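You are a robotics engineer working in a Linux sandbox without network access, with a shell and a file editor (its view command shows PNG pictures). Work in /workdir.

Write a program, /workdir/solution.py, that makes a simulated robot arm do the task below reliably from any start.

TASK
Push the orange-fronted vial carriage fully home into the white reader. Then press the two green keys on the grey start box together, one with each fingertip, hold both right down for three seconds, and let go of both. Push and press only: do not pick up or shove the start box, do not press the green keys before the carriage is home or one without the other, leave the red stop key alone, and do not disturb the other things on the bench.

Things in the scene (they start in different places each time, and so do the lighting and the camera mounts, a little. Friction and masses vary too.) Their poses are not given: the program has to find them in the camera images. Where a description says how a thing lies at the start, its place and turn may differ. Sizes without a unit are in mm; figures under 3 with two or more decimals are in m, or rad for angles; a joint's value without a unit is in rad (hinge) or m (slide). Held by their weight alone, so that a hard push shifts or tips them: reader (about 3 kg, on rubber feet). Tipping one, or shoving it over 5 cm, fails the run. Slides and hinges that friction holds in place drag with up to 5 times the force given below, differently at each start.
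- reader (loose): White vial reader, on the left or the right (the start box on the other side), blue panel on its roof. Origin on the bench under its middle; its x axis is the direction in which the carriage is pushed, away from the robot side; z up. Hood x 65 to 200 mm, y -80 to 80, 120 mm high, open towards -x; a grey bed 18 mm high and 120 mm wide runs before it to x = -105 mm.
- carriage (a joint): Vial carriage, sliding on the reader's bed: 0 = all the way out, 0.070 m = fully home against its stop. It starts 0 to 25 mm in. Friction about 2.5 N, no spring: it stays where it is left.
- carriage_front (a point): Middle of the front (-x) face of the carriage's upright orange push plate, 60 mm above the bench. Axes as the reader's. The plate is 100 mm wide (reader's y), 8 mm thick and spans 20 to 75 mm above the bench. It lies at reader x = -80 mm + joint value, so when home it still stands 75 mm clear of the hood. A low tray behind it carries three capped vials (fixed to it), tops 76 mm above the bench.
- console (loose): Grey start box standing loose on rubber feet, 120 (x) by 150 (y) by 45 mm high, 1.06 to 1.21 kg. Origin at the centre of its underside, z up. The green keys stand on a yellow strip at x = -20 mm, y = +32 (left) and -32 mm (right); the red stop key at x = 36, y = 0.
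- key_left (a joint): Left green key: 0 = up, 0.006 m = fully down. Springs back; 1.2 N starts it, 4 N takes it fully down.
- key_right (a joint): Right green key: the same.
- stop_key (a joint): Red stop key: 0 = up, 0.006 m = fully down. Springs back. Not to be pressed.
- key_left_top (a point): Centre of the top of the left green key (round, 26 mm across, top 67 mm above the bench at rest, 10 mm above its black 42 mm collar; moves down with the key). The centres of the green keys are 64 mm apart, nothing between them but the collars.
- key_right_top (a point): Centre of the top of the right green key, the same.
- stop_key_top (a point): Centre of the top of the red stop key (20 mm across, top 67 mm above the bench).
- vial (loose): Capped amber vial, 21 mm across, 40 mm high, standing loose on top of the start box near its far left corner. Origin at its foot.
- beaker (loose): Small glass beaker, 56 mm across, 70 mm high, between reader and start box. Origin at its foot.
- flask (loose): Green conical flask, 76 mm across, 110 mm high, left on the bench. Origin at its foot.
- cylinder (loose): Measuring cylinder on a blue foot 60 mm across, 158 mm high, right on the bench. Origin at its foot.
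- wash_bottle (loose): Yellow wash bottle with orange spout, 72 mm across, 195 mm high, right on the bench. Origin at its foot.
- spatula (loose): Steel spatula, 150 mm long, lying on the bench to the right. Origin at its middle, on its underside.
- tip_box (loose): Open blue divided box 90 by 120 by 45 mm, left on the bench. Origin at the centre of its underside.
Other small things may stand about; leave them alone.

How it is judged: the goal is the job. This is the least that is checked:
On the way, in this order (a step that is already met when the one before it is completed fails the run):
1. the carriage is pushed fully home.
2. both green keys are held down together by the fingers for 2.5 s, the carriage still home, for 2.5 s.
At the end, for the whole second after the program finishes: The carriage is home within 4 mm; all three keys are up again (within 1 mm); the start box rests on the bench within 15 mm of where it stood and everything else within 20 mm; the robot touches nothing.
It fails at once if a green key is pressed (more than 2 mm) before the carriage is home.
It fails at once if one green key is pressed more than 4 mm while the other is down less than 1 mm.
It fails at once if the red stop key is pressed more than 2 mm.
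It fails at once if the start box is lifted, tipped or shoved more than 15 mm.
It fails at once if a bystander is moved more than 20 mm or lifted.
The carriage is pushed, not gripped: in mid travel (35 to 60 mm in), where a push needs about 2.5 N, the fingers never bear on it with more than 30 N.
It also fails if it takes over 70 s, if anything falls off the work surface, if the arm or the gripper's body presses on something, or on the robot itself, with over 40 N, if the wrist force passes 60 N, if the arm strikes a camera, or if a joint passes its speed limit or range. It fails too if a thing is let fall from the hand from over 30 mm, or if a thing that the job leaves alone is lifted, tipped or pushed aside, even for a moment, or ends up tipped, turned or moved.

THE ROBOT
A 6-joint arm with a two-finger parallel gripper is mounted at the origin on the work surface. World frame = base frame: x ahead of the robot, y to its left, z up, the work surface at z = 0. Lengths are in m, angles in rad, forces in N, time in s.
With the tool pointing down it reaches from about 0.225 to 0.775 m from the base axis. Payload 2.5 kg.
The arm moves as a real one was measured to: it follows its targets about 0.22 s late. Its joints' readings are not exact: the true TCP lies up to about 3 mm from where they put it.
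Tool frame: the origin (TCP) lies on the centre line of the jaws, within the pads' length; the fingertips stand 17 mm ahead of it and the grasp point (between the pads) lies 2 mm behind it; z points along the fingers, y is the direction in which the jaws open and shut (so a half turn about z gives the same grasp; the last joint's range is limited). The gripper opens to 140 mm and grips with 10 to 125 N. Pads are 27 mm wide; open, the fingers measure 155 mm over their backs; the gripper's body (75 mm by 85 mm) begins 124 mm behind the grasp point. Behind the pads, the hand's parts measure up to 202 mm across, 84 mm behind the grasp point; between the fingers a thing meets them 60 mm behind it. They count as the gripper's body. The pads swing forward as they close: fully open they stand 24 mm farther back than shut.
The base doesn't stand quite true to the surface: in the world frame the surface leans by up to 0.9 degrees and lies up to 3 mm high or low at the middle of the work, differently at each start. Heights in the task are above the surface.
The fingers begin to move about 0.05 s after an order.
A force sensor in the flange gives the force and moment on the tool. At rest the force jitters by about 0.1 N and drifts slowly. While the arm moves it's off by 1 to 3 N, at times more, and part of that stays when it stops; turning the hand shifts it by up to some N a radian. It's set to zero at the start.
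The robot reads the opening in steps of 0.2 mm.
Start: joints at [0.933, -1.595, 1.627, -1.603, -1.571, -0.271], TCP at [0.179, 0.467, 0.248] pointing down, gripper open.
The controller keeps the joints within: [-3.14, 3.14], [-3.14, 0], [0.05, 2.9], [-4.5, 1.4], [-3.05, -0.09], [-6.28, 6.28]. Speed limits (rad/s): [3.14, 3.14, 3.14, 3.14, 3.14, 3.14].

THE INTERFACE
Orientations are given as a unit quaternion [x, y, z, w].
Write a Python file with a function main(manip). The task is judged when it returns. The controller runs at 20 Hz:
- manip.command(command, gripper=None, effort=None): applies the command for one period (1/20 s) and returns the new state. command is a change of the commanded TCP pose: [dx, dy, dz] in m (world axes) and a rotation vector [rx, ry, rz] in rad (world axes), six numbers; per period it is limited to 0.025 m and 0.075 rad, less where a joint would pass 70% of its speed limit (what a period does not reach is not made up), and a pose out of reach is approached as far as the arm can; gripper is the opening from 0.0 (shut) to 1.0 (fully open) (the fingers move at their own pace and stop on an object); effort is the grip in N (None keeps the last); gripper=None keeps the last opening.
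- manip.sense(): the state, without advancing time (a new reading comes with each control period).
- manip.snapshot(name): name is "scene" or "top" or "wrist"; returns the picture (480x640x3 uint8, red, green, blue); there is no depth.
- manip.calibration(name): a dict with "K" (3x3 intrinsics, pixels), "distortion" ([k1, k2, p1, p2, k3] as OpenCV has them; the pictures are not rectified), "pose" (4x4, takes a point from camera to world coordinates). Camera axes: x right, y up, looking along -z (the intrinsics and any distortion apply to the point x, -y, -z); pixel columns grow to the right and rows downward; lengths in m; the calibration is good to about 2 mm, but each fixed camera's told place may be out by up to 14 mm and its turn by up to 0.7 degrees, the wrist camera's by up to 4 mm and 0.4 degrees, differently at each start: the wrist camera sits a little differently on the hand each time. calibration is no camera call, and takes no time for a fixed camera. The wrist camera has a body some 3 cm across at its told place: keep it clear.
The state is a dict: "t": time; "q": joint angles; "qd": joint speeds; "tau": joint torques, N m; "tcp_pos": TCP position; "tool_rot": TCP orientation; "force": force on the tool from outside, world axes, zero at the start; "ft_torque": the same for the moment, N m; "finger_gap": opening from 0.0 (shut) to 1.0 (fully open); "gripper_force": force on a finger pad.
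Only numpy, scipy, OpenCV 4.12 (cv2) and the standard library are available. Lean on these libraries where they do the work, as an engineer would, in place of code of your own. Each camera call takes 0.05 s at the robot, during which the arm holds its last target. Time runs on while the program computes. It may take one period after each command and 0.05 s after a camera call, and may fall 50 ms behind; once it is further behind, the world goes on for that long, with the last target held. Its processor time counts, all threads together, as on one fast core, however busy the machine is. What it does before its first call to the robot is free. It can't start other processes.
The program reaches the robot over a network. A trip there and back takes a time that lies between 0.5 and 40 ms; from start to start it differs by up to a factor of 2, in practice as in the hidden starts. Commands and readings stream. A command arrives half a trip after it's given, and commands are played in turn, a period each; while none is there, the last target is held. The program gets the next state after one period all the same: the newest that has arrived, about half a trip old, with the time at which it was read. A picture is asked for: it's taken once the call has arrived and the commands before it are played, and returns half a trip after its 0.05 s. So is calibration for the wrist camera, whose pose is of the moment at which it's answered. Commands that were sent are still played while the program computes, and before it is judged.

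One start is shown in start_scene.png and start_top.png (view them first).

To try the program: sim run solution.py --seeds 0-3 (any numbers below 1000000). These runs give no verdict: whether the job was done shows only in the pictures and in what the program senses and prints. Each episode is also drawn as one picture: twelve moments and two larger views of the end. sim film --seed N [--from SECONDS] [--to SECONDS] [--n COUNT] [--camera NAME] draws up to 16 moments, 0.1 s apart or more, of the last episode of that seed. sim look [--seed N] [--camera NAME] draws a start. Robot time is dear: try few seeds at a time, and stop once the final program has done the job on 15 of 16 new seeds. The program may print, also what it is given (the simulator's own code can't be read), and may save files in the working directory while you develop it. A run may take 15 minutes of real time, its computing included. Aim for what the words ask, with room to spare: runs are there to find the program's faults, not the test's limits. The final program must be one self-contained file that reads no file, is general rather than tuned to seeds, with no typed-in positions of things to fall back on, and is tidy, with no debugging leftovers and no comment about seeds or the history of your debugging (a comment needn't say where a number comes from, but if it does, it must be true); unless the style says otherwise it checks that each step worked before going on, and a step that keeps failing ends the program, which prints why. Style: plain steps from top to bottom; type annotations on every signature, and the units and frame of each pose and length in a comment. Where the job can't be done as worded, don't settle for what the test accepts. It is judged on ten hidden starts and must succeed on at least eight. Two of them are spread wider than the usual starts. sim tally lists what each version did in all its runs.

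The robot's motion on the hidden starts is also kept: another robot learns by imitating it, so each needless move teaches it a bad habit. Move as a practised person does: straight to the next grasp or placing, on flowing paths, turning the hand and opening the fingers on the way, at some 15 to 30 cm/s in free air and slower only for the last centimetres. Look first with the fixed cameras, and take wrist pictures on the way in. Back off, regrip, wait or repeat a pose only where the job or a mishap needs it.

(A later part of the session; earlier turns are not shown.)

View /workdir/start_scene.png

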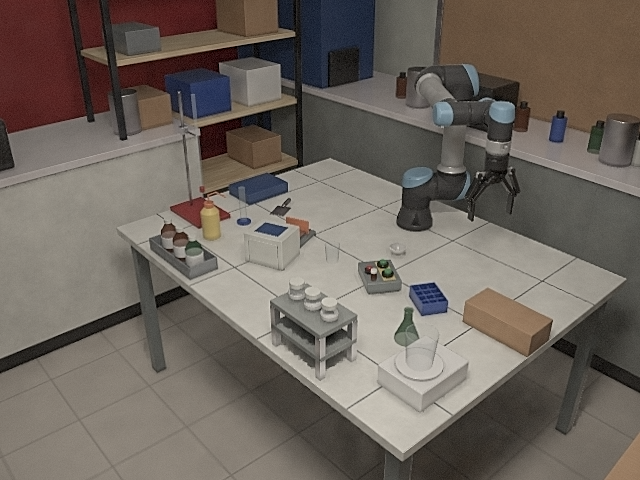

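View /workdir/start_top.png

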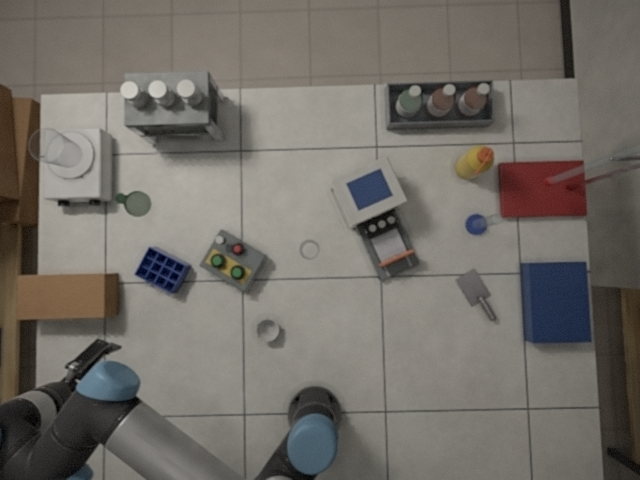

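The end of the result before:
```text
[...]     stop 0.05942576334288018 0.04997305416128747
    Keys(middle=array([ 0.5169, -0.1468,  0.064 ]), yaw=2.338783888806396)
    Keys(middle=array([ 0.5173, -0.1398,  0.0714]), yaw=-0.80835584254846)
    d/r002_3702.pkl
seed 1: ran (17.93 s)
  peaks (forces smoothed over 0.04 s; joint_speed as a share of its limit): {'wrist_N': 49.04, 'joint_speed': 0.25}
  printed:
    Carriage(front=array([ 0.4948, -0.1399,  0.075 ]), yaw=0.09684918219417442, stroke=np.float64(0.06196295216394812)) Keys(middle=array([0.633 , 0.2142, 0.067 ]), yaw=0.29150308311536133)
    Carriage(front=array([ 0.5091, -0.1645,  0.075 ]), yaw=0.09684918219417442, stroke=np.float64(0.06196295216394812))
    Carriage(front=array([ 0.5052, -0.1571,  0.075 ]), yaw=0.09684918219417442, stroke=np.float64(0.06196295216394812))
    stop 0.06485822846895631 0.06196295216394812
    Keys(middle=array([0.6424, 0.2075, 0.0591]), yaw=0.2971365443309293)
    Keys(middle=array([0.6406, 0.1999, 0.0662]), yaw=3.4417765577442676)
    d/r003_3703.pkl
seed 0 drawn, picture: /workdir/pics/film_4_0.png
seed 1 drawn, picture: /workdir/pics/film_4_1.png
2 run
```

```bash
cd /workdir; cat > an.py <<'E'
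import pickle,sys,numpy as np,cv2
from scipy.spatial.transform import Rotation as R
np.set_printoptions(precision=2,suppress=True,linewidth=200)
D=pickle.load(open(sys.argv[1],'rb')); p0=D['s0']['tcp_pos']
pi={p['i']:p for p in D['pics']}
for i,s in enumerate(D['log']):
    if i in pi: p=pi[i]; print('PIC',p['n'],[round(p[k]['t'],3) for k in 'abc' if k in p])
    print(i,'%.3f'%s['t'],(p0+s['cmd'][:3])*1e3,s['tcp_pos']*1e3,s['force'],s['ft_torque'],'%.3f %.1f'%(s['finger_gap'],s['gripper_force']))
E
python3 an.py d/r003*| cut -c1-150 | awk 'NR>55'; python3 -c "
import pickle,glob,cv2,numpy as np
o=[]
for f in sorted(glob.glob('d/r*')):
    o+= [p['im'] for p in pickle.load(open(f,'rb'))['pics'][1:]]
cv2.imwrite('m.png',np.vstack([np.hstack(o[i:i+3]) for i in (0,3,6)])[...,::-1])"
```

View /workdir/m.png

View /workdir/pics/film_4_1.png

```text
54 2.817 [ 458.68 -140.57  158.72] [ 442.92 -103.29  185.65] [-6.74 -1.14  1.06] [-0.09 -0.01 -0.02] 0.000 0.0
55 2.867 [ 459.63 -142.64  152.91] [ 447.08 -112.74  180.38] [-6.11 -0.17  0.38] [-0.11 -0.03 -0.02] 0.000 0.0
56 2.917 [ 459.94 -143.32  147.  ] [ 450.59 -120.81  174.85] [-6.63 -1.44 -0.13] [-0.12 -0.03 -0.03] 0.000 0.0
PIC wrist [2.917, 3.0, 3.025]
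57 3.075 [ 459.94 -143.32  147.  ] [ 457.13 -136.49  157.68] [-6.69 -0.95 -0.56] [-0.1  -0.01 -0.03] 0.000 0.0
58 3.125 [ 459.94 -143.32  147.  ] [ 458.09 -138.83  154.2 ] [-6.17 -0.66 -0.05] [-0.07 -0.   -0.02] 0.000 0.0
59 3.175 [ 459.94 -143.32  147.  ] [ 458.69 -140.37  151.71] [-6.16 -0.63 -0.09] [-0.05  0.01 -0.03] 0.000 0.0
60 3.225 [ 459.94 -143.32  147.  ] [ 459.11 -141.4   150.12] [-5.94 -0.26 -0.09] [-0.03  0.01 -0.03] 0.000 0.0
61 3.275 [ 459.94 -143.32  147.  ] [ 459.4  -142.08  149.  ] [-6.17 -0.26 -0.14] [-0.03  0.03 -0.03] 0.000 0.0
62 3.325 [ 459.94 -143.32  147.  ] [ 459.59 -142.52  148.29] [-6.77 -0.11  0.27] [-0.02  0.03 -0.02] 0.000 0.0
63 3.375 [ 459.94 -143.32  147.  ] [ 459.72 -142.8   147.82] [-6.93  0.06  0.23] [-0.01  0.02 -0.01] 0.000 0.0
64 3.425 [ 459.94 -143.32  147.  ] [ 459.8  -142.99  147.53] [-6.66  0.25  0.37] [-0.01  0.02 -0.01] 0.000 0.0
65 3.475 [ 459.94 -143.32  147.  ] [ 459.85 -143.11  147.34] [-6.43 -0.05  0.45] [ 0.    0.02 -0.02] 0.000 0.0
66 3.525 [ 459.94 -143.32  147.  ] [ 459.89 -143.19  147.22] [-6.55  0.04  0.46] [-0.01  0.03 -0.02] 0.000 0.0
67 3.575 [ 459.94 -143.32  147.  ] [ 459.91 -143.23  147.14] [-6.25  0.05  0.29] [ 0.    0.02 -0.02] 0.000 0.0
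68 3.625 [ 459.94 -143.32  147.  ] [ 459.92 -143.26  147.09] [-6.39  0.14  0.22] [ 0.    0.02 -0.02] 0.000 0.0
PIC wrist [3.625, 3.708, 3.733]
69 3.783 [ 460.12 -143.62  146.3 ] [ 459.94 -143.3   147.02] [-6.56  0.23  0.1 ] [ 0.    0.03 -0.01] 0.000 0.0
70 3.833 [ 460.54 -144.35  144.58] [ 459.95 -143.31  147.  ] [-6.52  0.3   0.05] [ 0.    0.03 -0.02] 0.000 0.0
71 3.883 [ 461.28 -145.63  141.53] [ 459.99 -143.38  146.89] [-6.33  0.28  0.37] [ 0.01  0.04 -0.02] 0.000 0.0
72 3.933 [ 462.28 -147.37  137.25] [ 460.13 -143.57  146.49] [-6.74  0.45  0.52] [ 0.02  0.04 -0.02] 0.000 0.0
73 3.983 [ 463.52 -149.52  131.71] [ 460.4  -144.    145.56] [-6.94  0.45  0.74] [ 0.02  0.05 -0.03] 0.000 0.0
74 4.033 [ 464.95 -152.01  124.86] [ 460.85 -144.74  143.84] [-7.01  0.54  0.45] [ 0.03  0.05 -0.02] 0.000 0.0
75 4.083 [ 466.51 -154.7   116.65] [ 461.51 -145.83  141.2 ] [-6.65  0.41  0.49] [ 0.04  0.05 -0.01] 0.000 0.0
76 4.133 [ 468.05 -157.39  107.01] [ 462.37 -147.28  137.52] [-6.46 -0.16  0.94] [ 0.01  0.04 -0.03] 0.000 0.0
77 4.183 [ 469.26 -159.48   96.81] [ 463.49 -149.12  132.75] [-6.61 -0.39  1.07] [ 0.02  0.04 -0.03] 0.000 0.0
78 4.233 [ 469.83 -160.47   87.73] [ 464.77 -151.22  126.75] [-6.22 -0.63  0.64] [ 0.01  0.03 -0.02] 0.000 0.0
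79 4.283 [ 470.07 -160.53   79.93] [ 466.09 -153.44  119.57] [-6.67  0.21  0.49] [-0.01  0.02 -0.03] 0.000 0.0
80 4.333 [ 471.23 -160.42   73.58] [ 467.29 -155.5   111.59] [-6.79 -0.78  0.96] [-0.03  0.02 -0.03] 0.000 0.0
81 4.383 [ 473.27 -160.22   68.86] [ 468.26 -157.14  103.32] [-6.46  0.07  0.56] [-0.04  0.02 -0.03] 0.000 0.0
82 4.433 [ 476.07 -159.95   65.51] [ 469.12 -158.31   95.29] [-6.47 -0.83  0.09] [-0.04  0.04 -0.03] 0.000 0.0
83 4.483 [ 479.66 -159.6    63.29] [ 470.14 -159.01   87.92] [-6.51 -0.32  0.05] [-0.03  0.05 -0.04] 0.000 0.0
84 4.533 [ 483.77 -159.2    62.2 ] [ 471.48 -159.42   81.49] [-6.62 -0.22 -0.24] [-0.02  0.07 -0.02] 0.000 0.0
85 4.583 [ 486.8  -158.91   62.  ] [ 473.37 -159.65   76.19] [-6.76 -0.74  0.46] [-0.02  0.07 -0.03] 0.000 0.0
86 4.633 [ 490.28 -158.57   62.  ] [ 475.71 -159.62   71.9 ] [-6.   -0.34 -0.24] [-0.01  0.06 -0.04] 0.000 0.0
87 4.683 [ 494.06 -158.2    62.  ] [ 478.43 -159.49   68.72] [-6.69 -0.44 -0.61] [-0.01  0.05 -0.03] 0.000 0.0
88 4.733 [ 497.84 -157.84   62.  ] [ 481.4  -159.3    66.48] [-6.54 -0.27  0.11] [-0.    0.04 -0.02] 0.000 0.0
89 4.783 [ 501.62 -157.47   62.  ] [ 484.58 -159.06   64.96] [-6.71 -0.41 -0.26] [-0.01  0.04 -0.03] 0.000 0.0
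90 4.833 [ 505.4 -157.1   62. ] [ 487.95 -158.79   63.96] [-6.75 -0.29  0.47] [-0.01  0.04 -0.03] 0.000 0.0
91 4.883 [ 509.18 -156.73   62.  ] [ 491.46 -158.49   63.29] [-6.76 -0.76  0.12] [ 0.    0.04 -0.03] 0.000 0.0
92 4.933 [ 512.96 -156.37   62.  ] [ 494.95 -158.19   62.85] [-24.06  -0.22  11.65] [0.14 5.21 0.02] 0.000 7.3
93 4.983 [ 516.75 -156.     62.  ] [ 497.91 -157.93   62.54] [-19.44  -0.12  10.87] [0.42 3.95 0.02] 0.000 5.9
94 5.033 [ 520.53 -155.63   62.  ] [ 501.58 -157.57   62.43] [-18.72   1.32  11.84] [0.63 3.9  0.04] 0.000 5.9
95 5.083 [ 524.31 -155.26   62.  ] [ 505.32 -157.19   62.36] [-19.18   2.09  10.78] [0.63 3.92 0.03] 0.000 5.9
96 5.133 [ 528.09 -154.9    62.  ] [ 509.08 -156.81   62.31] [-17.97   2.01  11.52] [0.74 3.91 0.04] 0.000 5.9
97 5.183 [ 531.87 -154.53   62.  ] [ 512.84 -156.42   62.27] [-18.82   2.06  11.62] [0.79 3.92 0.05] 0.000 5.9
98 5.233 [ 535.65 -154.16   62.  ] [ 516.6  -156.02   62.22] [-18.47   3.18  10.69] [0.82 3.93 0.06] 0.000 5.9
99 5.283 [ 539.38 -153.8    62.  ] [ 520.36 -155.63   62.18] [-18.93   1.96   9.94] [0.85 3.93 0.05] 0.000 5.9
100 5.333 [ 542.11 -153.54   62.  ] [ 524.12 -155.24   62.16] [-19.17   2.27  10.06] [0.88 3.95 0.05] 0.000 5.9
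101 5.383 [ 543.49 -153.4    62.  ] [ 527.85 -154.85   62.11] [-18.82   1.98   9.54] [0.91 3.93 0.05] 0.000 5.8
102 5.433 [ 544.09 -153.34   62.  ] [ 531.43 -154.47   62.08] [-18.4    1.77   9.08] [0.91 3.89 0.03] 0.000 5.8
103 5.483 [ 544.69 -153.28   62.  ] [ 534.6  -154.14   62.04] [-18.29   2.65   9.19] [0.92 3.86 0.05] 0.000 5.8
104 5.533 [ 545.28 -153.23   62.  ] [ 537.19 -153.86   62.01] [-17.6    2.54   9.6 ] [0.91 3.83 0.05] 0.000 5.7
105 5.583 [ 545.88 -153.17   62.  ] [ 539.23 -153.65   62.05] [-18.31   2.34   9.99] [0.94 3.82 0.04] 0.000 5.7
106 5.633 [ 546.48 -153.11   62.  ] [ 540.83 -153.48   62.04] [-18.28   2.53   9.94] [0.92 3.81 0.05] 0.000 5.7
107 5.683 [ 547.08 -153.05   62.  ] [ 542.09 -153.34   62.02] [-18.47   2.47   9.58] [0.92 3.81 0.05] 0.000 5.7
108 5.733 [ 547.67 -152.99   62.  ] [ 543.11 -153.24   62.01] [-18.53   2.55   9.88] [0.91 3.82 0.06] 0.000 5.7
109 5.783 [ 548.27 -152.94   62.  ] [ 543.98 -153.14   62.  ] [-18.17   2.01   9.45] [0.91 3.82 0.04] 0.000 5.7
110 5.833 [ 548.87 -152.88   62.  ] [ 544.76 -153.06   61.99] [-18.31   2.05   9.49] [0.91 3.82 0.05] 0.000 5.7
111 5.883 [ 549.46 -152.82   62.  ] [ 545.47 -152.98   61.99] [-18.66   2.3    9.13] [0.91 3.83 0.06] 0.000 5.7
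112 5.933 [ 550.06 -152.76   62.  ] [ 546.14 -152.91   61.98] [-18.55   2.41   9.12] [0.91 3.83 0.05] 0.000 5.7
113 5.983 [ 550.66 -152.7    62.  ] [ 546.79 -152.85   61.98] [-19.37   2.09   9.15] [0.92 3.83 0.04] 0.000 5.7
114 6.033 [ 551.26 -152.65   62.  ] [ 547.41 -152.78   61.97] [-18.76   1.95   9.45] [0.92 3.84 0.04] 0.000 5.7
115 6.083 [ 551.85 -152.59   62.  ] [ 548.02 -152.72   61.97] [-18.12   2.15   9.35] [0.92 3.83 0.05] 0.000 5.7
116 6.133 [ 552.45 -152.53   62.  ] [ 548.62 -152.66   61.96] [-18.33   2.63   8.77] [0.93 3.84 0.05] 0.000 5.7
117 6.183 [ 553.05 -152.47   62.  ] [ 549.23 -152.6    61.96] [-18.72   2.27   8.85] [0.93 3.84 0.04] 0.000 5.7
118 6.233 [ 553.64 -152.41   62.  ] [ 549.82 -152.53   61.95] [-18.73   2.74   8.61] [0.93 3.84 0.04] 0.000 5.7
119 6.283 [ 554.24 -152.36   62.  ] [ 550.42 -152.46   61.94] [-18.97   2.6    8.29] [0.93 3.85 0.05] 0.000 5.7
120 6.333 [ 554.84 -152.3    62.  ] [ 551.02 -152.41   61.94] [-19.14   2.9    8.37] [0.94 3.85 0.05] 0.000 5.7
121 6.383 [ 555.44 -152.24   62.  ] [ 551.62 -152.35   61.94] [-19.09   2.47   8.4 ] [0.95 3.85 0.05] 0.000 5.7
122 6.433 [ 556.03 -152.18   62.  ] [ 552.21 -152.28   61.93] [-18.46   3.06   8.65] [0.94 3.85 0.05] 0.000 5.7
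123 6.483 [ 556.63 -152.12   62.  ] [ 552.81 -152.22   61.92] [-18.18   2.41   8.15] [0.94 3.85 0.05] 0.000 5.7
124 6.533 [ 557.23 -152.07   62.  ] [ 553.39 -152.16   61.92] [-18.25   2.54   8.23] [0.96 3.84 0.05] 0.000 5.7
125 6.583 [ 557.83 -152.01   62.  ] [ 553.98 -152.1    61.91] [-18.21   2.56   8.4 ] [0.95 3.85 0.05] 0.000 5.7
126 6.633 [ 558.42 -151.95   62.  ] [ 554.58 -152.03   61.91] [-17.88   2.61   8.31] [0.96 3.85 0.06] 0.000 5.7
127 6.683 [ 559.02 -151.89   62.  ] [ 555.18 -151.98   61.91] [-18.46   2.47   8.23] [0.96 3.84 0.06] 0.000 5.7
128 6.733 [ 559.62 -151.83   62.  ] [ 555.77 -151.91   61.9 ] [-18.5    2.29   8.44] [0.96 3.85 0.06] 0.000 5.7
129 6.783 [ 560.21 -151.78   62.  ] [ 556.3  -151.86   61.89] [-20.35   2.06   9.59] [0.81 4.47 0.05] 0.000 6.6
130 6.833 [ 560.21 -151.78   62.  ] [ 556.91 -151.93   61.9 ] [-18.27   1.19   7.04] [0.43 3.84 0.04] 0.000 5.7
131 6.883 [ 560.21 -151.78   62.  ] [ 557.5  -151.96   61.89] [-18.18   0.91   7.28] [0.27 3.9  0.04] 0.000 5.8
132 6.933 [ 560.21 -151.78   62.  ] [ 558.02 -151.99   61.9 ] [-18.12   0.46   7.  ] [0.15 3.84 0.02] 0.000 5.8
133 6.983 [ 560.21 -151.78   62.  ] [ 558.4  -151.99   61.9 ] [-17.92   0.05   7.29] [0.07 3.87 0.03] 0.000 5.8
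134 7.033 [ 560.21 -151.78   62.  ] [ 558.64 -151.99   61.89] [-17.72  -0.13   7.3 ] [0.03 3.89 0.02] 0.000 5.9
135 7.083 [ 560.21 -151.78   62.  ] [ 558.82 -151.99   61.89] [-18.01  -0.41   7.64] [0.01 3.89 0.02] 0.000 5.9
136 7.133 [ 560.21 -151.78   62.  ] [ 558.95 -151.99   61.89] [-18.21  -0.34   7.57] [0.   3.9  0.02] 0.000 5.9
137 7.183 [ 560.21 -151.78   62.  ] [ 559.02 -151.99   61.89] [-18.44  -0.62   7.11] [-0.01  3.91  0.02] 0.000 5.9
138 7.233 [ 559.46 -151.85   62.03] [ 559.07 -151.99   61.9 ] [-18.17  -0.65   7.28] [-0.01  3.92  0.03] 0.000 5.9
139 7.283 [ 557.32 -152.06   62.41] [ 559.1  -151.99   61.89] [-17.9   -0.52   7.16] [-0.01  3.87  0.02] 0.000 5.8
140 7.333 [ 554.09 -152.37   64.05] [ 559.02 -152.05   61.91] [-16.29  -0.7    5.56] [-0.1   3.26  0.01] 0.000 4.9
141 7.383 [ 550.76 -152.69   67.5 ] [ 558.81 -152.06   61.97] [-9.78 -1.55  0.03] [-0.32  1.14 -0.03] 0.000 1.7
142 7.433 [ 547.75 -152.99   72.94] [ 558.23 -152.01   62.36] [-6.03 -0.18 -0.05] [ 0.01 -0.05 -0.04] -0.000 0.0
143 7.483 [ 545.26 -153.23   80.24] [ 556.67 -152.1    63.32] [-6.29 -0.09 -0.28] [ 0.01 -0.02 -0.03] -0.000 0.0
144 7.533 [ 543.3  -153.42   89.21] [ 554.51 -152.28   65.22] [-6.4  -0.38 -1.28] [-0.    0.02 -0.03] -0.000 0.0
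145 7.583 [ 541.85 -153.56   99.76] [ 552.13 -152.5    68.39] [-6.41 -0.38 -1.03] [ 0.    0.04 -0.03] -0.000 0.0
146 7.633 [ 540.89 -153.65  111.83] [ 549.79 -152.75   73.  ] [-6.09 -0.53 -1.18] [-0.01  0.05 -0.03] -0.000 0.0
147 7.683 [ 540.43 -153.7   123.67] [ 547.63 -153.     79.13] [-6.41 -1.29 -0.67] [-0.    0.06 -0.03] 0.029 0.0
148 7.733 [ 540.31 -153.71  134.05] [ 545.81 -153.25   86.78] [-6.76 -0.62 -0.21] [-0.    0.06 -0.03] 0.115 0.0
149 7.783 [ 540.47 -153.06  143.08] [ 544.38 -153.49   95.72] [-6.9  -1.4  -0.22] [-0.01  0.07 -0.03] 0.205 0.0
150 7.833 [ 540.98 -151.07  151.42] [ 543.35 -153.69  105.41] [-7.43  0.17  0.21] [-0.    0.08 -0.03] 0.293 0.0
151 7.883 [ 541.84 -147.72  159.29] [ 542.65 -153.75  115.28] [-6.53 -0.6  -0.41] [-0.03  0.06 -0.03] 0.383 0.0
152 7.933 [ 543.07 -142.94  166.77] [ 542.27 -153.34  124.91] [-6.39 -1.27  0.56] [-0.05  0.06 -0.03] 0.403 0.0
153 7.983 [ 544.71 -136.55  173.94] [ 542.15 -152.37  134.13] [-6.73 -0.95  0.87] [-0.08  0.06 -0.03] 0.403 0.0
154 8.033 [ 546.81 -128.35  180.82] [ 542.37 -150.51  142.91] [-7.41 -0.31  0.23] [-0.09  0.06 -0.03] 0.403 0.0
155 8.083 [ 549.42 -118.18  187.34] [ 542.93 -147.55  151.25] [-6.91 -1.16  0.24] [-0.1   0.06 -0.03] 0.403 0.0
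156 8.133 [ 552.47 -106.27  193.27] [ 543.9  -143.33  159.19] [-6.09 -0.93  0.03] [-0.12  0.07 -0.02] 0.403 0.0
157 8.183 [555.69 -93.72 198.18] [ 545.3  -137.65  166.74] [-6.64 -1.66 -0.28] [-0.13  0.07 -0.03] 0.403 0.0
158 8.233 [558.98 -80.87 202.24] [ 547.16 -130.42  173.9 ] [-7.06 -0.72 -0.51] [-0.12  0.06 -0.03] 0.403 0.0
159 8.283 [562.32 -67.84 205.61] [ 549.45 -121.72  180.56] [-7.2  -1.05  0.84] [-0.1   0.06 -0.03] 0.403 0.0
160 8.333 [565.69 -54.68 208.4 ] [ 552.07 -111.78  186.61] [-6.65 -1.5   0.33] [-0.09  0.06 -0.03] 0.403 0.0
161 8.383 [569.09 -41.44 210.72] [ 554.93 -100.87  191.98] [-6.55 -0.83  1.02] [-0.06  0.05 -0.02] 0.403 0.0
162 8.433 [572.5  -28.14 212.65] [557.96 -89.26 196.67] [-5.88 -0.75 -0.01] [-0.05  0.05 -0.03] 0.403 0.0
163 8.483 [575.92 -14.79 214.23] [561.12 -77.11 200.72] [-5.57 -0.59 -0.29] [-0.04  0.03 -0.03] 0.403 0.0
164 8.533 [579.35  -1.41 215.51] [564.35 -64.6  204.18] [-7.06 -0.91  0.15] [-0.02  0.05 -0.03] 0.403 0.0
165 8.583 [582.78  11.98 216.53] [567.65 -51.82 207.11] [-6.07 -0.12 -0.22] [-0.01  0.03 -0.02] 0.403 0.0
166 8.633 [586.22  25.39 217.32] [570.99 -38.85 209.52] [-6.27 -0.61  0.25] [-0.02  0.03 -0.03] 0.403 0.0
167 8.683 [589.66  38.82 217.91] [574.36 -25.75 211.62] [-5.75 -0.76 -0.57] [-0.01  0.03 -0.03] 0.403 0.0
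168 8.733 [593.11  52.24 218.29] [577.74 -12.55 213.35] [-5.11 -1.25 -0.35] [-0.01  0.03 -0.03] 0.403 0.0
169 8.783 [596.55  65.68 218.43] [581.15   0.72 214.76] [-5.41 -0.78 -0.25] [ 0.    0.04 -0.02] 0.403 0.0
170 8.833 [599.99  79.11 218.27] [584.56  14.03 215.88] [-5.51 -1.44  0.29] [-0.01  0.03 -0.02] 0.403 0.0
171 8.883 [603.44  92.53 217.77] [587.99  27.37 216.73] [-5.92 -1.73 -0.15] [-0.02  0.03 -0.03] 0.403 0.0
172 8.933 [606.87 105.94 216.86] [591.42  40.74 217.34] [-6.61 -0.83 -1.23] [-0.    0.04 -0.02] 0.403 0.0
173 8.983 [610.3  119.3  215.45] [594.86  54.11 217.66] [-5.72 -1.36 -0.04] [-0.01  0.03 -0.02] 0.403 0.0
174 9.033 [613.7  132.59 213.4 ] [598.3   67.51 217.7 ] [-5.54 -1.12 -0.23] [-0.    0.03 -0.  ] 0.403 0.0
175 9.083 [617.06 145.67 210.51] [601.74  80.9  217.38] [-5.07 -1.69  0.2 ] [ 0.    0.03 -0.03] 0.403 0.0
176 9.133 [620.1  157.56 206.84] [605.18  94.26 216.67] [-5.7  -0.81  0.85] [-0.    0.02 -0.02] 0.403 0.0
177 9.183 [622.7  167.68 202.48] [608.6  107.57 215.45] [-5.12 -0.46  0.67] [ 0.    0.02 -0.02] 0.403 0.0
178 9.233 [624.82 175.94 197.54] [611.96 120.63 213.64] [-4.8  -0.68  0.76] [ 0.03  0.03 -0.02] 0.403 0.0
179 9.283 [626.45 182.29 192.18] [615.11 133.17 211.17] [-4.9  -0.05  1.07] [ 0.06 -0.   -0.01] 0.403 0.0
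180 9.333 [627.65 186.99 186.46] [617.99 144.8  208.03] [-5.32 -0.71  0.66] [ 0.09 -0.   -0.02] 0.403 0.0
181 9.383 [628.48 190.22 180.31] [620.54 155.26 204.26] [-6.29 -0.37  0.17] [ 0.1   0.01 -0.02] 0.403 0.0
182 9.433 [628.96 192.12 173.62] [622.71 164.32 199.93] [-5.05 -0.16  0.9 ] [ 0.11 -0.01 -0.03] 0.403 0.0
183 9.483 [629.11 192.69 167.  ] [624.51 171.92 195.07] [-5.14 -0.12  0.23] [ 0.11 -0.   -0.02] 0.403 0.0
PIC wrist [9.483, 9.567, 9.592]
184 9.642 [629.11 192.69 167.  ] [627.72 186.47 178.17] [-5.28 -0.77 -0.6 ] [ 0.07  0.   -0.01] 0.403 0.0
185 9.692 [629.11 192.69 167.  ] [628.14 188.61 174.43] [-4.48 -0.15  0.  ] [ 0.05  0.   -0.01] 0.403 0.0
186 9.742 [629.11 192.69 167.  ] [628.47 190.04 171.9 ] [-5.2  -0.74  0.62] [ 0.03  0.   -0.02] 0.403 0.0
187 9.792 [629.11 192.69 167.  ] [628.66 190.98 170.16] [-5.85 -1.27  0.36] [ 0.02  0.02 -0.03] 0.403 0.0
188 9.842 [629.11 192.69 167.  ] [628.81 191.58 169.04] [-5.6  -0.99  0.34] [ 0.01  0.02 -0.02] 0.403 0.0
189 9.892 [629.11 192.69 167.  ] [628.91 191.98 168.31] [-5.51 -1.02 -0.05] [-0.    0.03 -0.01] 0.403 0.0
190 9.942 [629.11 192.69 167.  ] [628.98 192.23 167.84] [-5.89 -0.92 -0.13] [-0.01  0.03 -0.03] 0.403 0.0
191 9.992 [629.11 192.69 167.  ] [629.03 192.4  167.54] [-5.98 -1.16 -0.33] [ 0.    0.04 -0.02] 0.403 0.0
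192 10.042 [629.11 192.69 167.  ] [629.06 192.5  167.34] [-5.4  -1.38  0.08] [-0.    0.02 -0.02] 0.403 0.0
193 10.092 [629.11 192.69 167.  ] [629.08 192.56 167.22] [-5.37 -1.02  0.11] [-0.    0.03 -0.02] 0.403 0.0
194 10.142 [629.11 192.69 167.  ] [629.09 192.61 167.14] [-5.42 -1.32  0.24] [-0.    0.03 -0.03] 0.403 0.0
195 10.192 [629.11 192.69 167.  ] [629.1  192.63 167.09] [-5.31 -0.92  0.15] [-0.01  0.02 -0.02] 0.403 0.0
PIC wrist [10.192, 10.275, 10.3]
196 10.350 [629.3  192.8  166.29] [629.11 192.67 167.02] [-5.59 -1.33  0.29] [-0.    0.02 -0.02] 0.403 0.0
197 10.400 [629.83 193.13 164.24] [629.11 192.68 167.01] [-5.28 -1.    0.22] [-0.    0.03 -0.02] 0.403 0.0
198 10.450 [630.7  193.68 160.79] [629.16 192.7  166.89] [-5.28 -0.94  0.68] [-0.02  0.02 -0.02] 0.403 0.0
199 10.500 [631.87 194.41 155.94] [629.32 192.79 166.47] [-5.15 -0.9   0.75] [-0.02  0.03 -0.02] 0.403 0.0
200 10.550 [633.31 195.3  149.68] [629.64 192.97 165.41] [-5.41 -1.09  0.49] [-0.02  0.05 -0.02] 0.403 0.0
201 10.600 [634.93 196.32 141.99] [630.18 193.28 163.49] [-4.61 -0.86  0.52] [-0.01  0.05 -0.01] 0.403 0.0
202 10.650 [636.64 197.38 132.84] [630.95 193.74 160.53] [-5.41 -0.91  0.89] [-0.01  0.04 -0.01] 0.403 0.0
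203 10.700 [638.21 198.36 122.83] [631.94 194.34 156.36] [-5.57 -1.    1.33] [-0.01  0.04 -0.01] 0.403 0.0
204 10.750 [639.31 199.05 114.01] [633.21 195.07 150.99] [-5.43 -0.74  0.63] [-0.01  0.04 -0.02] 0.403 0.0
205 10.800 [639.99 199.47 106.59] [634.59 195.9  144.32] [-5.75 -0.26  0.72] [-0.    0.02 -0.02] 0.403 0.0
206 10.850 [640.37 199.71 100.59] [635.95 196.74 136.82] [-5.9   0.16  1.09] [-0.    0.   -0.01] 0.403 0.0
207 10.900 [640.54 199.82  96.01] [637.16 197.49 128.97] [-5.19 -0.51  0.75] [-0.    0.   -0.01] 0.403 0.0
208 10.950 [640.6  199.85  92.87] [638.15 198.15 121.29] [-5.04 -0.1   0.81] [ 0.01  0.   -0.02] 0.403 0.0
209 11.000 [640.61 199.86  91.16] [638.91 198.66 114.23] [-5.02 -1.46 -0.2 ] [ 0.    0.01 -0.01] 0.403 0.0
210 11.050 [640.61 199.86  90.56] [639.45 199.05 108.11] [-5.58 -0.63  0.36] [ 0.   -0.   -0.01] 0.403 0.0
211 11.100 [640.61 199.86  89.96] [639.8  199.3  102.96] [-5.56 -0.77 -0.39] [-0.01  0.02 -0.01] 0.403 0.0
212 11.150 [640.61 199.86  89.36] [640.04 199.48  99.  ] [-4.9  -1.15 -0.58] [-0.01  0.02 -0.02] 0.403 0.0
213 11.200 [640.61 199.86  88.76] [640.21 199.61  96.07] [-5.42 -0.96  0.3 ] [-0.    0.01 -0.02] 0.403 0.0
214 11.250 [640.61 199.86  88.16] [640.39 199.7   93.97] [-5.19 -0.95  0.09] [ 0.    0.02 -0.02] 0.403 0.0
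215 11.300 [640.61 199.86  87.56] [640.44 199.75  92.32] [-5.35 -0.88 -0.11] [-0.01  0.02 -0.02] 0.403 0.0
216 11.350 [640.61 199.86  86.96] [640.49 199.79  91.05] [-4.79 -0.52 -0.04] [-0.01  0.02 -0.  ] 0.403 0.0
217 11.400 [640.61 199.86  86.36] [640.54 199.82  90.03] [-4.85 -0.84  0.35] [-0.    0.01 -0.01] 0.403 0.0
218 11.450 [640.61 199.86  85.76] [640.56 199.83  89.14] [-4.94 -1.1   0.33] [ 0.    0.01 -0.02] 0.403 0.0
219 11.500 [640.61 199.86  85.16] [640.57 199.84  88.37] [-4.97 -1.02  0.41] [-0.    0.01 -0.01] 0.403 0.0
220 11.550 [640.61 199.86  84.56] [640.59 199.85  87.65] [-4.86 -0.82  0.62] [-0.01  0.02 -0.01] 0.403 0.0
221 11.600 [640.61 199.86  83.96] [640.59 199.85  86.98] [-5.25 -0.6   0.29] [-0.01  0.01 -0.01] 0.403 0.0
222 11.650 [640.61 199.86  83.36] [640.61 199.85  86.34] [-5.07 -1.09  0.23] [-0.01  0.03 -0.01] 0.403 0.0
223 11.700 [640.61 199.86  82.76] [640.61 199.86  85.71] [-5.44 -1.17 -0.  ] [-0.    0.03 -0.01] 0.403 0.0
224 11.750 [640.61 199.86  82.16] [640.6  199.86  85.08] [-5.05 -0.65  0.05] [-0.01  0.03 -0.02] 0.403 0.0
225 11.800 [640.61 199.86  81.56] [640.61 199.86  84.47] [-5.43 -1.   -0.02] [-0.01  0.03 -0.02] 0.403 0.0
226 11.850 [640.61 199.86  80.96] [640.61 199.86  83.87] [-5.46 -1.38  0.61] [-0.01  0.03 -0.02] 0.403 0.0
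227 11.900 [640.61 199.86  80.36] [640.6  199.86  83.26] [-5.28 -0.91  0.43] [-0.    0.03 -0.02] 0.403 0.0
228 11.950 [640.61 199.86  79.76] [640.61 199.86  82.66] [-5.18 -1.3   0.39] [-0.    0.03 -0.02] 0.403 0.0
229 12.000 [640.61 199.86  79.16] [640.61 199.86  82.05] [-4.82 -1.55  0.  ] [ 0.    0.02 -0.01] 0.403 0.0
230 12.050 [640.61 199.86  78.56] [640.61 199.86  81.45] [-5.1  -1.31  0.48] [-0.    0.02 -0.02] 0.403 0.0
231 12.100 [640.61 199.86  77.96] [640.62 199.86  80.88] [-5.67 -1.07  2.37] [-0.05  0.27 -0.01] 0.404 1.1
232 12.150 [640.61 199.86  77.36] [640.63 199.86  80.39] [-6.35 -1.23  2.95] [-0.07  0.44 -0.02] 0.404 1.3
233 12.200 [640.61 199.86  76.76] [640.63 199.86  79.85] [-6.55 -0.94  3.37] [-0.1   0.54 -0.02] 0.404 1.6
234 12.250 [640.61 199.86  76.16] [640.63 199.86  79.29] [-6.84 -0.97  4.19] [-0.12  0.63 -0.01] 0.404 1.9
235 12.300 [640.61 199.86  75.56] [640.63 199.86  78.74] [-7.17 -0.96  5.23] [-0.13  0.72 -0.01] 0.404 2.1
236 12.350 [640.61 199.86  74.96] [640.62 199.87  78.17] [-7.31 -1.62  5.29] [-0.14  0.83 -0.02] 0.404 2.4
237 12.400 [640.61 199.86  74.36] [640.63 199.86  77.61] [-7.77 -1.69  5.96] [-0.16  0.92 -0.02] 0.404 2.6
238 12.450 [640.61 199.86  73.76] [640.63 199.86  77.05] [-8.14 -1.49  6.77] [-0.18  1.01 -0.01] 0.404 2.9
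239 12.500 [640.61 199.86  73.16] [640.62 199.86  76.48] [-8.52 -1.12  7.28] [-0.21  1.11 -0.01] 0.404 3.1
240 12.550 [640.61 199.86  72.56] [640.63 199.87  75.92] [-8.55 -1.33  7.94] [-0.22  1.2  -0.02] 0.404 3.4
241 12.600 [640.61 199.86  71.96] [640.63 199.87  75.36] [-9.09 -1.18  8.44] [-0.24  1.31 -0.  ] 0.404 3.7
242 12.650 [640.61 199.86  71.36] [640.63 199.88  74.83] [-11.16  -1.37  14.63] [-0.22  2.09  0.04] 0.404 6.9
243 12.700 [640.61 199.86  70.76] [640.68 199.89  74.65] [-14.84  -2.28  21.36] [-0.45  3.34  0.03] 0.404 10.0
244 12.750 [640.61 199.86  70.76] [640.72 199.89  74.52] [-18.06  -3.06  27.12] [-0.63  4.38  0.04] 0.404 13.1
245 12.800 [640.61 199.86  70.76] [640.74 199.91  74.38] [-20.65  -3.43  32.93] [-0.8   5.36  0.03] 0.404 16.0
246 12.850 [640.61 199.86  70.76] [640.78 199.91  74.28] [-22.61  -3.71  37.09] [-0.92  6.11  0.02] 0.404 18.1
247 12.900 [640.61 199.86  70.76] [640.79 199.91  74.22] [-24.03  -4.04  39.63] [-1.03  6.6   0.02] 0.404 19.4
248 12.950 [640.61 199.86  70.76] [640.8  199.92  74.18] [-25.35  -4.3   41.77] [-1.09  6.94  0.01] 0.404 20.3
249 13.000 [640.61 199.86  70.76] [640.81 199.92  74.16] [-25.74  -4.84  42.54] [-1.13  7.16  0.02] 0.404 20.9
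250 13.050 [640.61 199.86  70.76] [640.82 199.92  74.14] [-26.38  -4.81  43.45] [-1.16  7.3   0.01] 0.404 21.3
251 13.100 [640.61 199.86  70.76] [640.82 199.92  74.14] [-26.39  -4.96  43.75] [-1.18  7.4   0.02] 0.404 21.5
252 13.150 [640.61 199.86  70.76] [640.83 199.91  74.12] [-26.85  -4.97  44.05] [-1.19  7.46  0.01] 0.404 21.6
253 13.200 [640.61 199.86  70.76] [640.83 199.92  74.12] [-26.91  -5.13  44.34] [-1.2   7.49  0.01] 0.404 21.7
254 13.250 [640.61 199.86  70.76] [640.83 199.91  74.12] [-26.86  -4.92  44.44] [-1.21  7.52  0.01] 0.404 21.8
255 13.300 [640.61 199.86  70.76] [640.83 199.92  74.12] [-27.1   -4.77  44.67] [-1.2   7.54  0.01] 0.404 21.8
256 13.350 [640.61 199.86  70.76] [640.83 199.92  74.12] [-26.83  -4.75  44.65] [-1.2   7.55  0.01] 0.404 21.9
257 13.400 [640.61 199.86  70.76] [640.83 199.92  74.11] [-26.98  -4.95  44.71] [-1.21  7.56  0.02] 0.404 21.9
258 13.450 [640.61 199.86  70.76] [640.83 199.92  74.11] [-26.88  -5.16  44.56] [-1.21  7.56  0.02] 0.404 21.9
259 13.500 [640.61 199.86  70.76] [640.83 199.92  74.11] [-27.08  -5.    44.67] [-1.21  7.56  0.01] 0.404 21.9
260 13.550 [640.61 199.86  70.76] [640.84 199.92  74.12] [-26.91  -4.94  44.54] [-1.21  7.57  0.01] 0.404 21.9
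261 13.600 [640.61 199.86  70.76] [640.83 199.92  74.11] [-26.93  -4.86  44.77] [-1.21  7.56  0.01] 0.404 21.9
262 13.650 [640.61 199.86  70.76] [640.83 199.92  74.11] [-26.86  -4.83  44.71] [-1.21  7.56  0.02] 0.404 21.9
263 13.700 [640.61 199.86  70.76] [640.83 199.92  74.11] [-27.08  -4.88  44.52] [-1.21  7.56  0.02] 0.404 21.9
264 13.750 [640.61 199.86  70.76] [640.83 199.92  74.12] [-27.03  -4.93  44.73] [-1.22  7.56  0.02] 0.404 21.9
265 13.800 [640.61 199.86  70.76] [640.83 199.92  74.11] [-26.98  -4.77  44.76] [-1.21  7.56  0.01] 0.404 21.9
266 13.850 [640.61 199.86  70.76] [640.83 199.92  74.11] [-27.05  -4.85  44.56] [-1.21  7.57  0.01] 0.404 21.9
267 13.900 [640.61 199.86  70.76] [640.83 199.92  74.11] [-26.99  -4.74  44.65] [-1.22  7.57  0.01] 0.404 21.9
268 13.950 [640.61 199.86  70.76] [640.83 199.92  74.11] [-27.03  -4.95  44.75] [-1.21  7.57  0.02] 0.404 21.9
269 14.000 [640.61 199.86  70.76] [640.83 199.92  74.12] [-26.84  -4.84  44.7 ] [-1.21  7.57  0.01] 0.404 21.9
270 14.050 [640.61 199.86  70.76] [640.83 199.92  74.11] [-26.86  -4.72  44.55] [-1.22  7.57  0.01] 0.404 21.9
271 14.100 [640.61 199.86  70.76] [640.83 199.92  74.11] [-27.28  -4.72  44.7 ] [-1.22  7.57  0.01] 0.404 21.9
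272 14.150 [640.61 199.86  70.76] [640.84 199.92  74.12] [-26.89  -4.92  44.56] [-1.21  7.57  0.02] 0.404 21.9
273 14.200 [640.61 199.86  70.76] [640.83 199.92  74.11] [-26.92  -4.77  44.54] [-1.22  7.57  0.02] 0.404 21.9
274 14.250 [640.61 199.86  70.76] [640.83 199.92  74.11] [-27.04  -4.79  44.74] [-1.21  7.57  0.01] 0.404 21.9
275 14.300 [640.61 199.86  70.76] [640.83 199.92  74.11] [-26.9   -4.89  44.66] [-1.21  7.57  0.02] 0.404 21.9
276 14.350 [640.61 199.86  70.76] [640.83 199.92  74.11] [-26.92  -4.98  44.68] [-1.22  7.57  0.02] 0.404 21.9
277 14.400 [640.61 199.86  70.76] [640.83 199.92  74.12] [-26.98  -4.82  44.64] [-1.22  7.57  0.01] 0.404 21.9
278 14.450 [640.61 199.86  70.76] [640.83 199.92  74.11] [-27.32  -4.98  44.76] [-1.21  7.56  0.02] 0.404 21.9
279 14.500 [640.61 199.86  70.76] [640.83 199.92  74.12] [-27.07  -4.72  44.46] [-1.21  7.57  0.02] 0.404 21.9
280 14.550 [640.61 199.86  70.76] [640.82 199.92  74.11] [-27.05  -4.9   44.58] [-1.21  7.57  0.01] 0.404 21.9
281 14.600 [640.61 199.86  70.76] [640.83 199.92  74.12] [-27.01  -4.92  44.6 ] [-1.21  7.58  0.01] 0.404 21.9
282 14.650 [640.61 199.86  70.76] [640.83 199.92  74.11] [-27.01  -5.18  44.71] [-1.22  7.57  0.01] 0.404 21.9
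283 14.700 [640.61 199.86  70.76] [640.83 199.92  74.12] [-26.72  -4.83  44.65] [-1.22  7.57  0.02] 0.404 21.9
284 14.750 [640.61 199.86  70.76] [640.83 199.92  74.11] [-26.92  -5.1   44.59] [-1.22  7.57  0.01] 0.404 21.9
285 14.800 [640.61 199.86  70.76] [640.83 199.92  74.11] [-27.17  -4.75  44.49] [-1.21  7.57  0.02] 0.404 21.9
286 14.850 [640.61 199.86  70.76] [640.83 199.92  74.12] [-27.19  -4.88  44.71] [-1.22  7.58  0.02] 0.404 21.9
287 14.900 [640.61 199.86  70.76] [640.83 199.92  74.12] [-27.04  -4.72  44.55] [-1.23  7.57  0.03] 0.404 21.9
288 14.950 [640.61 199.86  70.76] [640.83 199.91  74.11] [-26.92  -4.94  44.64] [-1.22  7.57  0.01] 0.404 21.9
289 15.000 [640.61 199.86  70.76] [640.83 199.92  74.12] [-26.94  -4.95  44.53] [-1.22  7.57  0.01] 0.404 21.9
290 15.050 [640.61 199.86  70.76] [640.83 199.92  74.11] [-27.24  -4.66  44.56] [-1.21  7.57  0.01] 0.404 21.9
291 15.100 [640.61 199.86  70.76] [640.83 199.92  74.12] [-26.94  -5.19  44.65] [-1.21  7.58  0.01] 0.404 21.9
292 15.150 [640.61 199.86  70.76] [640.83 199.92  74.11] [-27.09  -4.99  44.39] [-1.22  7.57  0.02] 0.404 21.9
293 15.200 [640.61 199.86  70.76] [640.83 199.92  74.11] [-26.89  -5.    44.57] [-1.22  7.58  0.02] 0.404 21.9
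294 15.250 [640.61 199.86  70.76] [640.83 199.92  74.11] [-27.    -4.76  44.43] [-1.22  7.56  0.02] 0.404 21.9
295 15.300 [640.61 199.86  70.76] [640.83 199.92  74.12] [-27.27  -4.88  44.48] [-1.22  7.57  0.02] 0.404 21.9
296 15.350 [640.61 199.86  70.76] [640.83 199.92  74.11] [-26.94  -4.82  44.78] [-1.22  7.58  0.02] 0.404 21.9
297 15.400 [640.61 199.86  70.76] [640.83 199.92  74.11] [-26.84  -4.82  44.56] [-1.21  7.57  0.02] 0.404 21.9
298 15.450 [640.61 199.86  70.76] [640.83 199.92  74.11] [-26.95  -5.16  44.63] [-1.22  7.56  0.01] 0.404 21.9
299 15.500 [640.61 199.86  70.76] [640.83 199.92  74.12] [-26.98  -5.03  44.45] [-1.22  7.57  0.02] 0.404 21.9
300 15.550 [640.61 199.86  70.76] [640.83 199.92  74.12] [-27.    -5.02  44.56] [-1.22  7.57  0.02] 0.404 21.9
301 15.600 [640.61 199.86  70.76] [640.83 199.92  74.11] [-27.    -5.05  44.55] [-1.22  7.57  0.02] 0.404 21.9
302 15.650 [640.61 199.86  70.76] [640.83 199.92  74.11] [-26.94  -4.94  44.5 ] [-1.22  7.57  0.02] 0.404 21.9
303 15.700 [640.61 199.86  70.76] [640.83 199.92  74.11] [-26.96  -5.18  44.48] [-1.23  7.57  0.01] 0.404 21.9
304 15.750 [640.61 199.86  70.76] [640.84 199.92  74.12] [-27.23  -4.87  44.5 ] [-1.21  7.58  0.01] 0.404 21.9
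305 15.800 [640.61 199.86  70.76] [640.83 199.92  74.12] [-26.88  -4.92  44.44] [-1.22  7.57  0.02] 0.404 21.9
PIC wrist [15.8, 15.883, 15.908]
306 15.958 [640.61 199.86  71.48] [640.83 199.92  74.11] [-27.27  -4.92  44.69] [-1.21  7.57  0.02] 0.404 21.9
307 16.008 [640.61 199.86  73.62] [640.83 199.91  74.12] [-26.95  -5.    44.34] [-1.21  7.52  0.01] 0.404 21.8
308 16.058 [640.61 199.86  77.19] [640.8  199.91  74.18] [-25.61  -4.93  41.23] [-1.15  7.08  0.01] 0.404 20.4
309 16.108 [640.61 199.86  82.19] [640.74 199.91  74.39] [-22.11  -4.64  32.69] [-0.94  5.81  0.02] 0.404 16.0
310 16.158 [640.61 199.86  88.62] [640.66 199.89  74.82] [-13.92  -2.63  15.24] [-0.5   3.04  0.03] 0.404 7.5
311 16.208 [640.61 199.86  96.48] [640.58 199.87  75.77] [-8.48 -1.44  6.  ] [-0.21  1.04 -0.  ] 0.404 3.4
312 16.258 [640.61 199.86 105.76] [640.58 199.85  78.26] [-7.01 -0.68  3.54] [-0.11  0.62 -0.01] 0.404 2.2
313 16.308 [640.61 199.86 115.05] [640.59 199.85  82.17] [-4.93 -0.22 -1.1 ] [ 0.    0.02 -0.02] 0.404 0.0
314 16.358 [640.61 199.86 122.91] [640.57 199.85  87.37] [-5.63 -0.71 -1.16] [-0.01  0.04 -0.01] 0.404 0.0
315 16.408 [640.61 199.86 129.34] [640.65 199.85  93.89] [-4.95 -0.8  -0.72] [-0.01  0.02 -0.01] 0.404 0.0
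316 16.458 [640.61 199.86 134.33] [640.79 199.87 101.18] [-5.29 -0.58 -0.83] [-0.01  0.02 -0.01] 0.404 0.0
317 16.508 [640.61 199.86 137.91] [640.91 199.89 108.59] [-5.94 -1.46 -0.53] [-0.01  0.03 -0.01] 0.404 0.0
318 16.558 [640.61 199.86 140.05] [640.99 199.9  115.63] [-5.31 -0.98 -1.04] [-0.01  0.04 -0.02] 0.404 0.0
319 16.608 [640.61 199.86 140.76] [641.02 199.91 121.95] [-5.14 -0.84  0.08] [-0.    0.03 -0.01] 0.404 0.0
```

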